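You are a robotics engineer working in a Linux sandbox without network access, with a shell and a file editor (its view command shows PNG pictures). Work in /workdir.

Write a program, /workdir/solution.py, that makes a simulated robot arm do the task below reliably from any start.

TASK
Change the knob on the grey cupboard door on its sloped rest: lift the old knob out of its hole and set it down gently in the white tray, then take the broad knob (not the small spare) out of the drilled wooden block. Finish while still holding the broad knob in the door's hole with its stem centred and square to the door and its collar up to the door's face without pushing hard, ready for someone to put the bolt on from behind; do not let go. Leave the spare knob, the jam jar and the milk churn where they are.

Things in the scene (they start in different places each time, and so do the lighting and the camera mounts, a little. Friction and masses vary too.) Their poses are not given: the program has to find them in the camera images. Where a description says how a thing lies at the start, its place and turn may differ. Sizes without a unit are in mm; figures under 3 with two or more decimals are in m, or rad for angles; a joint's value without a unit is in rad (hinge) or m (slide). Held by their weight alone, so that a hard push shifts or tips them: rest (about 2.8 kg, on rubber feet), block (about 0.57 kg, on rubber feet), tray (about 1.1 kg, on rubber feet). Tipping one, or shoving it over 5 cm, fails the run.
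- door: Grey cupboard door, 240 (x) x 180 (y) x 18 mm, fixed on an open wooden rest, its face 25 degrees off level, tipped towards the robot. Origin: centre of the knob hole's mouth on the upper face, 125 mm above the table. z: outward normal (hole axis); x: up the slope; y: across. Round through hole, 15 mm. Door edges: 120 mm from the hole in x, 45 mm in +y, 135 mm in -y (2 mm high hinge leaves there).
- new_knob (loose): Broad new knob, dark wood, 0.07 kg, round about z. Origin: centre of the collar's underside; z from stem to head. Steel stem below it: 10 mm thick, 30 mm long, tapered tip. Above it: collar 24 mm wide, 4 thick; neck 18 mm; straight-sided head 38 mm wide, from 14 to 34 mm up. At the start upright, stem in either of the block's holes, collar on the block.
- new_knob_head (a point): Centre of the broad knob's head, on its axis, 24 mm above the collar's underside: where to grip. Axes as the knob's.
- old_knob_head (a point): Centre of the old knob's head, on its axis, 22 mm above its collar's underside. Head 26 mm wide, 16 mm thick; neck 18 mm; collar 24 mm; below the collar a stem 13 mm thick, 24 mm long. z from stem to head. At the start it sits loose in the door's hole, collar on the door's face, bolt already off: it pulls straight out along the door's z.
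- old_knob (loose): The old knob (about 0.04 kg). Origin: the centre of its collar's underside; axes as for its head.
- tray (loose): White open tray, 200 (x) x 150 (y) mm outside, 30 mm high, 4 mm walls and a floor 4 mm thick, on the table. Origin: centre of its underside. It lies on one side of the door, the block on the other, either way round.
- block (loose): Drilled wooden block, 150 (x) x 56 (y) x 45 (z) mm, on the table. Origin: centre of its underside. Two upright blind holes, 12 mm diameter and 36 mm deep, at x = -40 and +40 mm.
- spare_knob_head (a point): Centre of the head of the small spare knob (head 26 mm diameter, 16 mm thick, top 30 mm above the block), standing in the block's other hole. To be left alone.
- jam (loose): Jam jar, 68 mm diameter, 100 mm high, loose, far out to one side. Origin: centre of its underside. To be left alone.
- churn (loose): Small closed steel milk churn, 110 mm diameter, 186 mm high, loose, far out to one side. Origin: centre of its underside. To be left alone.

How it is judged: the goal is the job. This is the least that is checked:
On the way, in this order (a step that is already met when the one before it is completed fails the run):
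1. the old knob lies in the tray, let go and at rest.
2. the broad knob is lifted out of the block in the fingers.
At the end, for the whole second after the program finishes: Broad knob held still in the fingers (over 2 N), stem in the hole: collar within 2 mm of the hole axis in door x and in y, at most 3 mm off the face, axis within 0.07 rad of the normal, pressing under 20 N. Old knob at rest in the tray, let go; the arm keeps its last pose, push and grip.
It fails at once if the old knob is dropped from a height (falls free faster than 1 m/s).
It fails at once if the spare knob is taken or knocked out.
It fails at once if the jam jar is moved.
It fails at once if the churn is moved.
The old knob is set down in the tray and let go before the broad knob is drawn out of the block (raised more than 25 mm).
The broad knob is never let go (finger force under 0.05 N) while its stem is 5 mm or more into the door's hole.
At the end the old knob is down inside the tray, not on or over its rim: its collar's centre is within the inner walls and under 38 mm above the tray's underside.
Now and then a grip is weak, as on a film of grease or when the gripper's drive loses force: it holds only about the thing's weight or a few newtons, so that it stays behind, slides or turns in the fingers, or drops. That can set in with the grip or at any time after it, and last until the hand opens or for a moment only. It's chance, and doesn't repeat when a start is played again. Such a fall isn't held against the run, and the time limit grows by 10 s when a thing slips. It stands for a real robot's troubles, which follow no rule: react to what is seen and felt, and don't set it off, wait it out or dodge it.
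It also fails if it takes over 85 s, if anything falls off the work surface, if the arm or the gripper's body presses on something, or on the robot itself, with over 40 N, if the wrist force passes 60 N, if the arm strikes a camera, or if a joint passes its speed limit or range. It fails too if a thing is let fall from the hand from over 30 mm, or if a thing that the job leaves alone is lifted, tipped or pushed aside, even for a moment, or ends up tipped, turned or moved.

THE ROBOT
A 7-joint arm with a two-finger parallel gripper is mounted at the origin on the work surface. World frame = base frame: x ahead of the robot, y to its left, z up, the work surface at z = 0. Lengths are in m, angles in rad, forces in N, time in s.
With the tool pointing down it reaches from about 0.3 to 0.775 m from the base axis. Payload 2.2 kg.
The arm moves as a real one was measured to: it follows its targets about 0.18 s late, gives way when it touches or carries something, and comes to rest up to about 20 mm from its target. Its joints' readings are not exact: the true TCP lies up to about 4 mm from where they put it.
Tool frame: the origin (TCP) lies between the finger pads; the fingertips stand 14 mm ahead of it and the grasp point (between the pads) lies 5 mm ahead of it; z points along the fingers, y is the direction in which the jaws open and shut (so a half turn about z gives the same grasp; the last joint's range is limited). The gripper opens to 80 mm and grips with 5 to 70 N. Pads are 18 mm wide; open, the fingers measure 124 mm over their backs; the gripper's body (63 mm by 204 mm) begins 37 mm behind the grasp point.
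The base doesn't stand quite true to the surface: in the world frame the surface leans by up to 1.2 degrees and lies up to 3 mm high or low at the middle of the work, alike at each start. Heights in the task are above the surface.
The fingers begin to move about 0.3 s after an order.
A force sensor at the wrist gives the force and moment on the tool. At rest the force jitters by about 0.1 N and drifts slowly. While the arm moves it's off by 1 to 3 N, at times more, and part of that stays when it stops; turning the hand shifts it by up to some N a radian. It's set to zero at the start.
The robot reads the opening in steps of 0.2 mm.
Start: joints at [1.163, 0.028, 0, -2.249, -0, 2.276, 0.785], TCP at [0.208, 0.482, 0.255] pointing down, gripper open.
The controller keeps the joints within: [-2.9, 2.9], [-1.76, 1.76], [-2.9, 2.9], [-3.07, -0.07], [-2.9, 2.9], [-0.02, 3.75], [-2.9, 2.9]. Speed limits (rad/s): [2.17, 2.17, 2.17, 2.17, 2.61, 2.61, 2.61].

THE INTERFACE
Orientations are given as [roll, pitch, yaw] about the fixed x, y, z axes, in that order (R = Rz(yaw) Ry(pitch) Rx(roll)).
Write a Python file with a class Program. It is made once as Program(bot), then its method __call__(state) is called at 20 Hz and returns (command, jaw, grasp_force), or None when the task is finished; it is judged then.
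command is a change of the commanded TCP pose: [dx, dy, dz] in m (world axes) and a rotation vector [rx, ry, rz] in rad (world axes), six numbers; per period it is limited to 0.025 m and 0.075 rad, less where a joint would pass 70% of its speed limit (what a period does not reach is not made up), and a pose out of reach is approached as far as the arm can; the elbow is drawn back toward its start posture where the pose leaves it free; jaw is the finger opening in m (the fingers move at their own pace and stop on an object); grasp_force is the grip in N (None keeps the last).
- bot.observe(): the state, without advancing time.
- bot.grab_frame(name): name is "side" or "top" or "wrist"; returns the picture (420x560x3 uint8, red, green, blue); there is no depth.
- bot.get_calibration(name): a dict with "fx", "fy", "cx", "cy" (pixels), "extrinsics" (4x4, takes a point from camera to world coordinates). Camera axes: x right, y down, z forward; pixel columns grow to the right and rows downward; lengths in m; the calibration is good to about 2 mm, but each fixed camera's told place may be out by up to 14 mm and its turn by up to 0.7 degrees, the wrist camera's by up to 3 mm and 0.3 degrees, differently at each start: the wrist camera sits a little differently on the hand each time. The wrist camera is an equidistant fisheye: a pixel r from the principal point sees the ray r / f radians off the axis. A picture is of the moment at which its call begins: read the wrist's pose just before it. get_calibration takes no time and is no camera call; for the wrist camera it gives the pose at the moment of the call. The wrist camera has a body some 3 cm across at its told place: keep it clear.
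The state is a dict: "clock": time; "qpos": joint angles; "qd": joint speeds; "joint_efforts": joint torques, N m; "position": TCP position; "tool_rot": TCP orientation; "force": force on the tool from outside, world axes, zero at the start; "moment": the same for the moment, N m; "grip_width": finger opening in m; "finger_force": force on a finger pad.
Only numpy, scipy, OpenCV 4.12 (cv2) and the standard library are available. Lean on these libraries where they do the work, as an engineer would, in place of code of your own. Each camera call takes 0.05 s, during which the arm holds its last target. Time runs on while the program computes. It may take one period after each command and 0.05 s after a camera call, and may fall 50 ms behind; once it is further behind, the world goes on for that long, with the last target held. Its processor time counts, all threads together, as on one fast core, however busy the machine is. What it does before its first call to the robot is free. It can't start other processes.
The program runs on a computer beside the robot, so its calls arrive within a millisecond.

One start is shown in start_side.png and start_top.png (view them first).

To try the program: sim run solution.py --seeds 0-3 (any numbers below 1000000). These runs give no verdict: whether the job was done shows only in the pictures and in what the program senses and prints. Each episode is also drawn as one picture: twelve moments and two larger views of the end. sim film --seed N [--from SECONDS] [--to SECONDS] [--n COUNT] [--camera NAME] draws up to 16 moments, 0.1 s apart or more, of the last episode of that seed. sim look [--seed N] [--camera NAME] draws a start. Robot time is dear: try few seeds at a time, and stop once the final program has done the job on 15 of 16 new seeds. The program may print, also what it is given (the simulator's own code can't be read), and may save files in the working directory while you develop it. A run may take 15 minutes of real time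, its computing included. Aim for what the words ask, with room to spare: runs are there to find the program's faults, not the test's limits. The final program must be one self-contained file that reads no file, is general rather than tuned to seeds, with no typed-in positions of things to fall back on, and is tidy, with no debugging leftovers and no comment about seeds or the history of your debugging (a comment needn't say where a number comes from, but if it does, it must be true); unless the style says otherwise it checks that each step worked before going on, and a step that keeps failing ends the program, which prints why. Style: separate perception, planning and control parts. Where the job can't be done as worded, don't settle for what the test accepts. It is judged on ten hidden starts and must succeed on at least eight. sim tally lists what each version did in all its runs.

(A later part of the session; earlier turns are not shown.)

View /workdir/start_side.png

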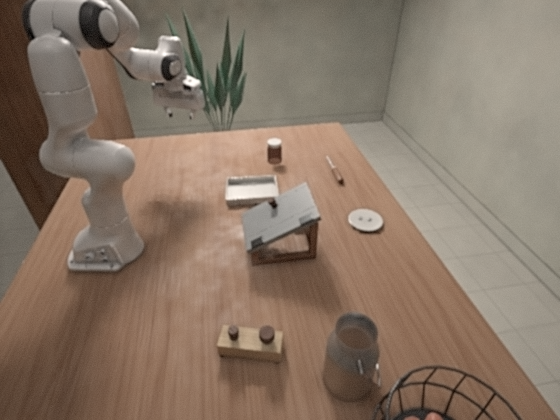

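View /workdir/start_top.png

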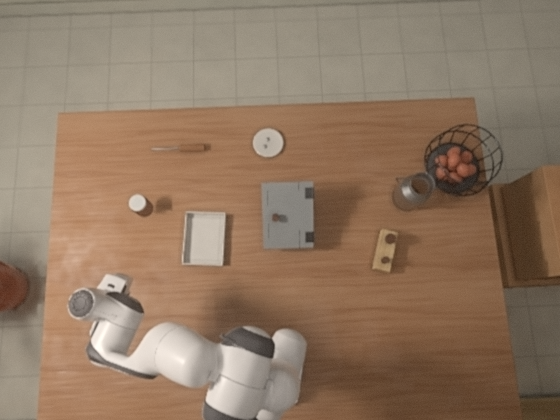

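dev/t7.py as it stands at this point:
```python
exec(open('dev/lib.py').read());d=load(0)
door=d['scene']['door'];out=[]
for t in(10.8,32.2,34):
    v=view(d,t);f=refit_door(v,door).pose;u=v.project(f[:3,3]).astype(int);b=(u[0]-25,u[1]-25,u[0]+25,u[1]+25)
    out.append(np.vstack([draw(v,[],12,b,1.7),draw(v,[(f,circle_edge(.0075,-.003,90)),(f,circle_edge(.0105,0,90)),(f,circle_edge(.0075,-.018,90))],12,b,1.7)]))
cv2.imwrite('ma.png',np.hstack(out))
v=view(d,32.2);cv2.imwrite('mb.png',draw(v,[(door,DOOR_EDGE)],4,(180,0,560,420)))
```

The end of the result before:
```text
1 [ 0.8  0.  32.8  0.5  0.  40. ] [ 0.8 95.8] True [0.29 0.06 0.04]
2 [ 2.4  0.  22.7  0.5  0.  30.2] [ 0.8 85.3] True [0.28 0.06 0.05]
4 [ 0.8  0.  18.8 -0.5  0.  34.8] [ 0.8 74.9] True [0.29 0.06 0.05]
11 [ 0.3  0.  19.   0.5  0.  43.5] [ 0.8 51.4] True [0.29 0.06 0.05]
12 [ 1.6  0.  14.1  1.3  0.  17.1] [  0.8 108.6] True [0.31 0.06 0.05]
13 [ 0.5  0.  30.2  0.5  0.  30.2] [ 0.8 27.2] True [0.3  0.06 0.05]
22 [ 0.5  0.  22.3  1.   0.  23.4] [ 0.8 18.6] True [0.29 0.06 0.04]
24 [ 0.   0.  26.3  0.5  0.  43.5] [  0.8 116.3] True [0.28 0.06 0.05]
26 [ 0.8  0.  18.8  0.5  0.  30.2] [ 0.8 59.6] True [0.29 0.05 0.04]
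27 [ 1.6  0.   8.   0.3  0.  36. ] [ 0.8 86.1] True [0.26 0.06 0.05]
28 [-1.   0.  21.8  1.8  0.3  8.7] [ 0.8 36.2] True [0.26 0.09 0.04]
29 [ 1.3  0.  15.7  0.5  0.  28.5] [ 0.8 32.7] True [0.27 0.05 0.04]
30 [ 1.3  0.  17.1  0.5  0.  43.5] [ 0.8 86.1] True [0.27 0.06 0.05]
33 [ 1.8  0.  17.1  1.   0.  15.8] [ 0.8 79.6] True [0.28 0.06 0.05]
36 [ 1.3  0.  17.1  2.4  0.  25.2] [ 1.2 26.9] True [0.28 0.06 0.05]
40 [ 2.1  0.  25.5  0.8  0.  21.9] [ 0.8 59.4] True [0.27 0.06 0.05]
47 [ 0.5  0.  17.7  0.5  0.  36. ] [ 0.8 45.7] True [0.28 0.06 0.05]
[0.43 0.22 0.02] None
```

```bash
cd /workdir; sim run dev/logged_h.py --seeds 2-4
```

```text
seed 2: ran (41.82 s, 0.27 s of it while the program computed)
  peaks (forces smoothed over 0.04 s; joint_speed as a share of its limit): {'wrist_N': 3.32, 'joint_speed': 0.4}
  printed:
    /workdir/data/run_080953_8427.pkl
       3.3 door 1.0 [  -6.62   -6.31   -2.43   -1.5     5.29 -100.45]
       4.6 seated 1.0 [-3.77  0.59 -1.98] 1.261 0.026
       6.3 at grasp 1.0 [ 0.68 -0.58 26.96]
       7.1 gripped 0.025 40.0
       7.1 grip [ 0.8 -0.1 -0.6 -0.1  0.9] 1.0
       7.6 grip [ 1.  -0.1 -0.8 -0.2  1. ] 1.0
       8.6 grip [ 0.7 -0.1 -0.6 -1.   2.7] 0.947
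       10.6 tray 0.954 [ -5.56  -0.82  -4.6   -2.25  -1.44 -85.87]
       10.6 grip [  1.5   0.   -1.3  -0.2 -13.2] 0.955
       13.4 touch True 0.973
       15.0 in tray [0.48 0.3  0.02]
       15.3 in tray [0.48 0.3  0.02]
       18.8 block 0.963 [-14.73  -1.29   1.73   0.     0.23  14.4 ]
       20.7 seated 0.857 [3.61 2.81 1.15] 0.524 0.031
       22.3 at grasp 0.836 [ 1.33 -0.09 28.65]
       23.1 gripped 0.037 39.991
       23.1 grip [ 1.6  0.  -1.  -0.2 -1. ] 0.959
       23.6 grip [ 1.6  0.  -1.1 -0.6 -1.2] 0.959
       24.8 grip [  1.7  -0.   -1.   -1.4 -23.2] 0.961
       27.6 grip [  2.   -0.1  -1.7  -2.3 -26.7] 1.0
       27.6 door 0.809 [-1.9  -1.21  0.23]
       27.6 hole 1.0 [-0.44  1.31  0.  ]
       28.6 grip [  1.5  -0.1  -0.8  -2.9 -28.3] 1.0
       28.6 door 0.941 [-0.68  0.    0.29]
       28.6 hole 1.0 [-0.53  1.45 -0.  ]
       31.5 grip [  1.5  -0.1  -0.7  -2.9 -28.5] 1.0
       33.6 grip [  1.4  -0.1  -0.7  -2.9 -28.9] 1.0
    33.6 s: collar +0.7, -0.0 mm from the hole's axis and +1.2 mm from the face as seen, 0.002 rad off square, pressing -0.0 N
       33.6 mount [ 84.08  -1.96 -78.46] [ 82.69  -2.15 -77.94]
       40.5 HAPTIC [ 1.93 -3.5   3.73 -2.16] true axis at [-0.78  0.79]
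    40.5 s: the broad knob is held in the door, ready for its bolt
seed 3: ran (42.08 s, 0.28 s of it while the program computed)
  peaks (forces smoothed over 0.04 s; joint_speed as a share of its limit): {'wrist_N': 3.51, 'joint_speed': 0.37}
  printed:
    /workdir/data/run_080953_47059.pkl
       3.5 door 0.986 [  4.96  13.08  -1.72  -2.06   9.43 -72.2 ]
       4.9 seated 1.0 [-3.97  1.63 -1.88] 1.603 0.026
       6.6 at grasp 0.991 [ 0.05 -0.91 26.71]
       7.1 at grasp 0.962 [ 0.13 -0.24 26.66]
       7.9 gripped 0.025 40.001
       7.9 grip [-0.6 -0.2 -0.8  0.2 -0.8] 1.0
       8.4 grip [-0.6 -0.1 -0.9  0.4 -0.8] 1.0
       9.4 grip [-0.9 -0.1 -0.6  0.1  4.4] 0.957
       12.1 tray 0.903 [ -3.69  -3.66  -4.22  -1.6   -1.18 -21.81]
       12.1 grip [-0.2  0.1 -1.2  0.7 -5.8] 0.989
       14.8 touch True 1.267
       16.4 in tray [0.38 0.33 0.02]
       16.7 in tray [0.38 0.33 0.02]
       19.7 block 1.0 [ -6.73 -10.51   0.8   -0.15  -0.12 -79.  ]
       21.6 seated 0.784 [ 3.11  5.49 -0.03] 0.524 0.034
       23.2 at grasp 0.812 [ 1.24 -0.56 29.  ]
       24.0 gripped 0.037 39.975
       24.0 grip [ 1.5  0.1 -0.8  0.  -0.9] 0.903
       24.5 grip [ 1.6  0.1 -0.8 -0.2 -1.4] 0.861
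       25.7 grip [  1.8   0.1  -0.9  -0.7 -25.6] 0.981
       28.1 grip [  1.9   0.1  -1.2  -2.  -28.8] 0.98
       28.1 door 0.782 [-1.8   0.2  -0.03]
       28.1 hole 1.0 [-0.41  1.13  0.  ]
       29.2 grip [  1.5   0.1  -0.5  -3.  -30.1] 0.961
       29.2 door 0.794 [-0.22  0.    0.18]
       29.2 hole 1.0 [-0.44  1.81  0.  ]
       31.7 grip [  1.6  -0.   -0.5  -2.9 -30.2] 1.0
       33.2 grip [  1.6   0.   -0.6  -2.7 -30.3] 1.0
    33.2 s: collar +0.6, -0.3 mm from the hole's axis and +1.7 mm from the face as seen, 0.002 rad off square, pressing 1.6 N
       33.2 mount [ 81.51  -1.81 -76.98] [ 82.69  -2.15 -77.93]
       40.8 HAPTIC [ 2.21 -2.76  4.61 -1.2 ] true axis at [-0.28  1.7 ]
    40.8 s: the broad knob is held in the door, ready for its bolt
seed 4: ran (41.81 s, 0.26 s of it while the program computed)
  peaks (forces smoothed over 0.04 s; joint_speed as a share of its limit): {'wrist_N': 3.21, 'joint_speed': 0.3}
  printed:
    /workdir/data/run_080953_4889.pkl
       3.4 door 0.986 [18.39 -1.08 -2.78 -9.17  4.58 -6.15]
       4.8 seated 1.0 [-3.91  1.19 -1.94] 1.25 0.026
       6.4 at grasp 1.0 [ 0.66 -0.62 26.89]
       7.2 gripped 0.025 39.999
       7.2 grip [ 1.  -0.1 -0.9 -0.1  1. ] 1.0
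       7.8 grip [ 1.2 -0.1 -1.1 -0.1  1.1] 1.0
       8.8 grip [ 0.9 -0.1 -0.9 -0.3 12.5] 0.978
       10.8 tray 0.924 [ -6.06  -2.52  -4.5   -1.44  -1.21 -43.73]
       10.8 grip [ 1.7  0.1 -1.8  0.6  1.9] 1.0
       13.4 touch True 1.532
       14.9 in tray [0.45 0.27 0.02]
       15.2 in tray [0.45 0.27 0.02]
       18.4 block 0.915 [ -9.3  -12.76   0.52  -0.09  -0.1   80.83]
       20.1 seated 0.783 [3.04 2.61 0.1 ] -0.524 0.041
       21.7 at grasp 0.852 [ 1.01 -1.41 28.26]
       23.2 at grasp 0.83 [-0.46 -0.22 28.31]
       24.0 gripped 0.037 39.879
       24.0 grip [ 0.8  0.4 -1.  -0.3  0.2] 0.971
       24.5 grip [ 0.6  0.4 -1.  -0.8 -0.4] 0.97
       25.7 grip [  0.8   0.6  -0.9  -5.8 -13.4] 0.948
       28.5 grip [ 0.9  0.4 -1.6 -8.2 -7.7] 0.979
       28.5 door 0.793 [-2.39  0.06  0.26]
       28.5 hole 1.0 [-0.19  0.65  0.  ]
       29.5 grip [  0.5   0.2  -0.9 -11.2  -3.6] 1.0
       29.5 door 0.952 [-0.69  0.    0.18]
       29.5 hole 1.0 [-0.15  0.65 -0.  ]
       32.0 grip [  0.5   0.   -0.9 -11.3  -4.1] 1.0
       33.5 grip [  0.5   0.   -0.9 -11.4  -4.6] 1.0
    33.5 s: collar +0.0, +0.0 mm from the hole's axis and +1.8 mm from the face as seen, 0.001 rad off square, pressing -0.1 N
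       33.5 mount [ 81.5   -1.71 -80.51] [ 82.69  -2.14 -77.93]
       40.5 HAPTIC [ 1.78 -3.55  4.08 -1.8 ] true axis at [-0.88  1.14]
    40.5 s: the broad knob is held in the door, ready for its bolt
seed 2 drawn, picture: /workdir/pics/film_6_2.png
seed 3 drawn, picture: /workdir/pics/film_6_3.png
seed 4 drawn, picture: /workdir/pics/film_6_4.png
3 run
```

```bash
cd /workdir; cat > dev/t9.py <<'E'
exec(open('dev/lib.py').read());out=[]
for i in(1,2,3):
    d=load(i);door=d['scene']['door'];ts=[p[1]['clock'] for p in d['pics']][-4:]
    for t in ts:
        v=view(d,t);f=refit_door(v,door);print(i,round(t,1),(inv(door)@f.pose)[:3,3]*1e3,round(f.support,2),len(outline_in_picture(v,f.pose,DOOR)[0]))
    out.append(np.hstack([draw(view(d,t),[(door,DOOR_EDGE)],2,None,1.1) for t in(ts[1],ts[3])]))
cv2.imwrite('ma.png',cv2.resize(np.vstack(out),None,fx=.8,fy=.8,interpolation=cv2.INTER_AREA));plot(d)
E
python3 dev/t9.py
```

View /workdir/ma.png

View /workdir/mb.png

```text
1 28.1 [ 0.69 -0.86 -0.14] 0.79 87
1 29.2 [0.36 0.   0.03] 0.81 68
1 31.7 [-0.98  0.   -0.41] 0.69 48
1 33.2 [-0.96  0.   -0.54] 0.74 46
2 28.5 [ 0.79 -0.19 -0.11] 0.78 88
2 29.5 [0.12 0.   0.04] 0.95 63
2 32.0 [-0.51  0.    0.55] 0.5 44
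2 33.5 [-0.58  0.    0.63] 0.48 42
3 27.6 [ 1.16 -0.31 -0.25] 0.8 89
3 28.6 [0.51 0.   0.  ] 0.93 68
3 31.5 [-0.32  0.    0.33] 0.5 48
3 33.6 [-0.52  0.    0.26] 0.54 46
```

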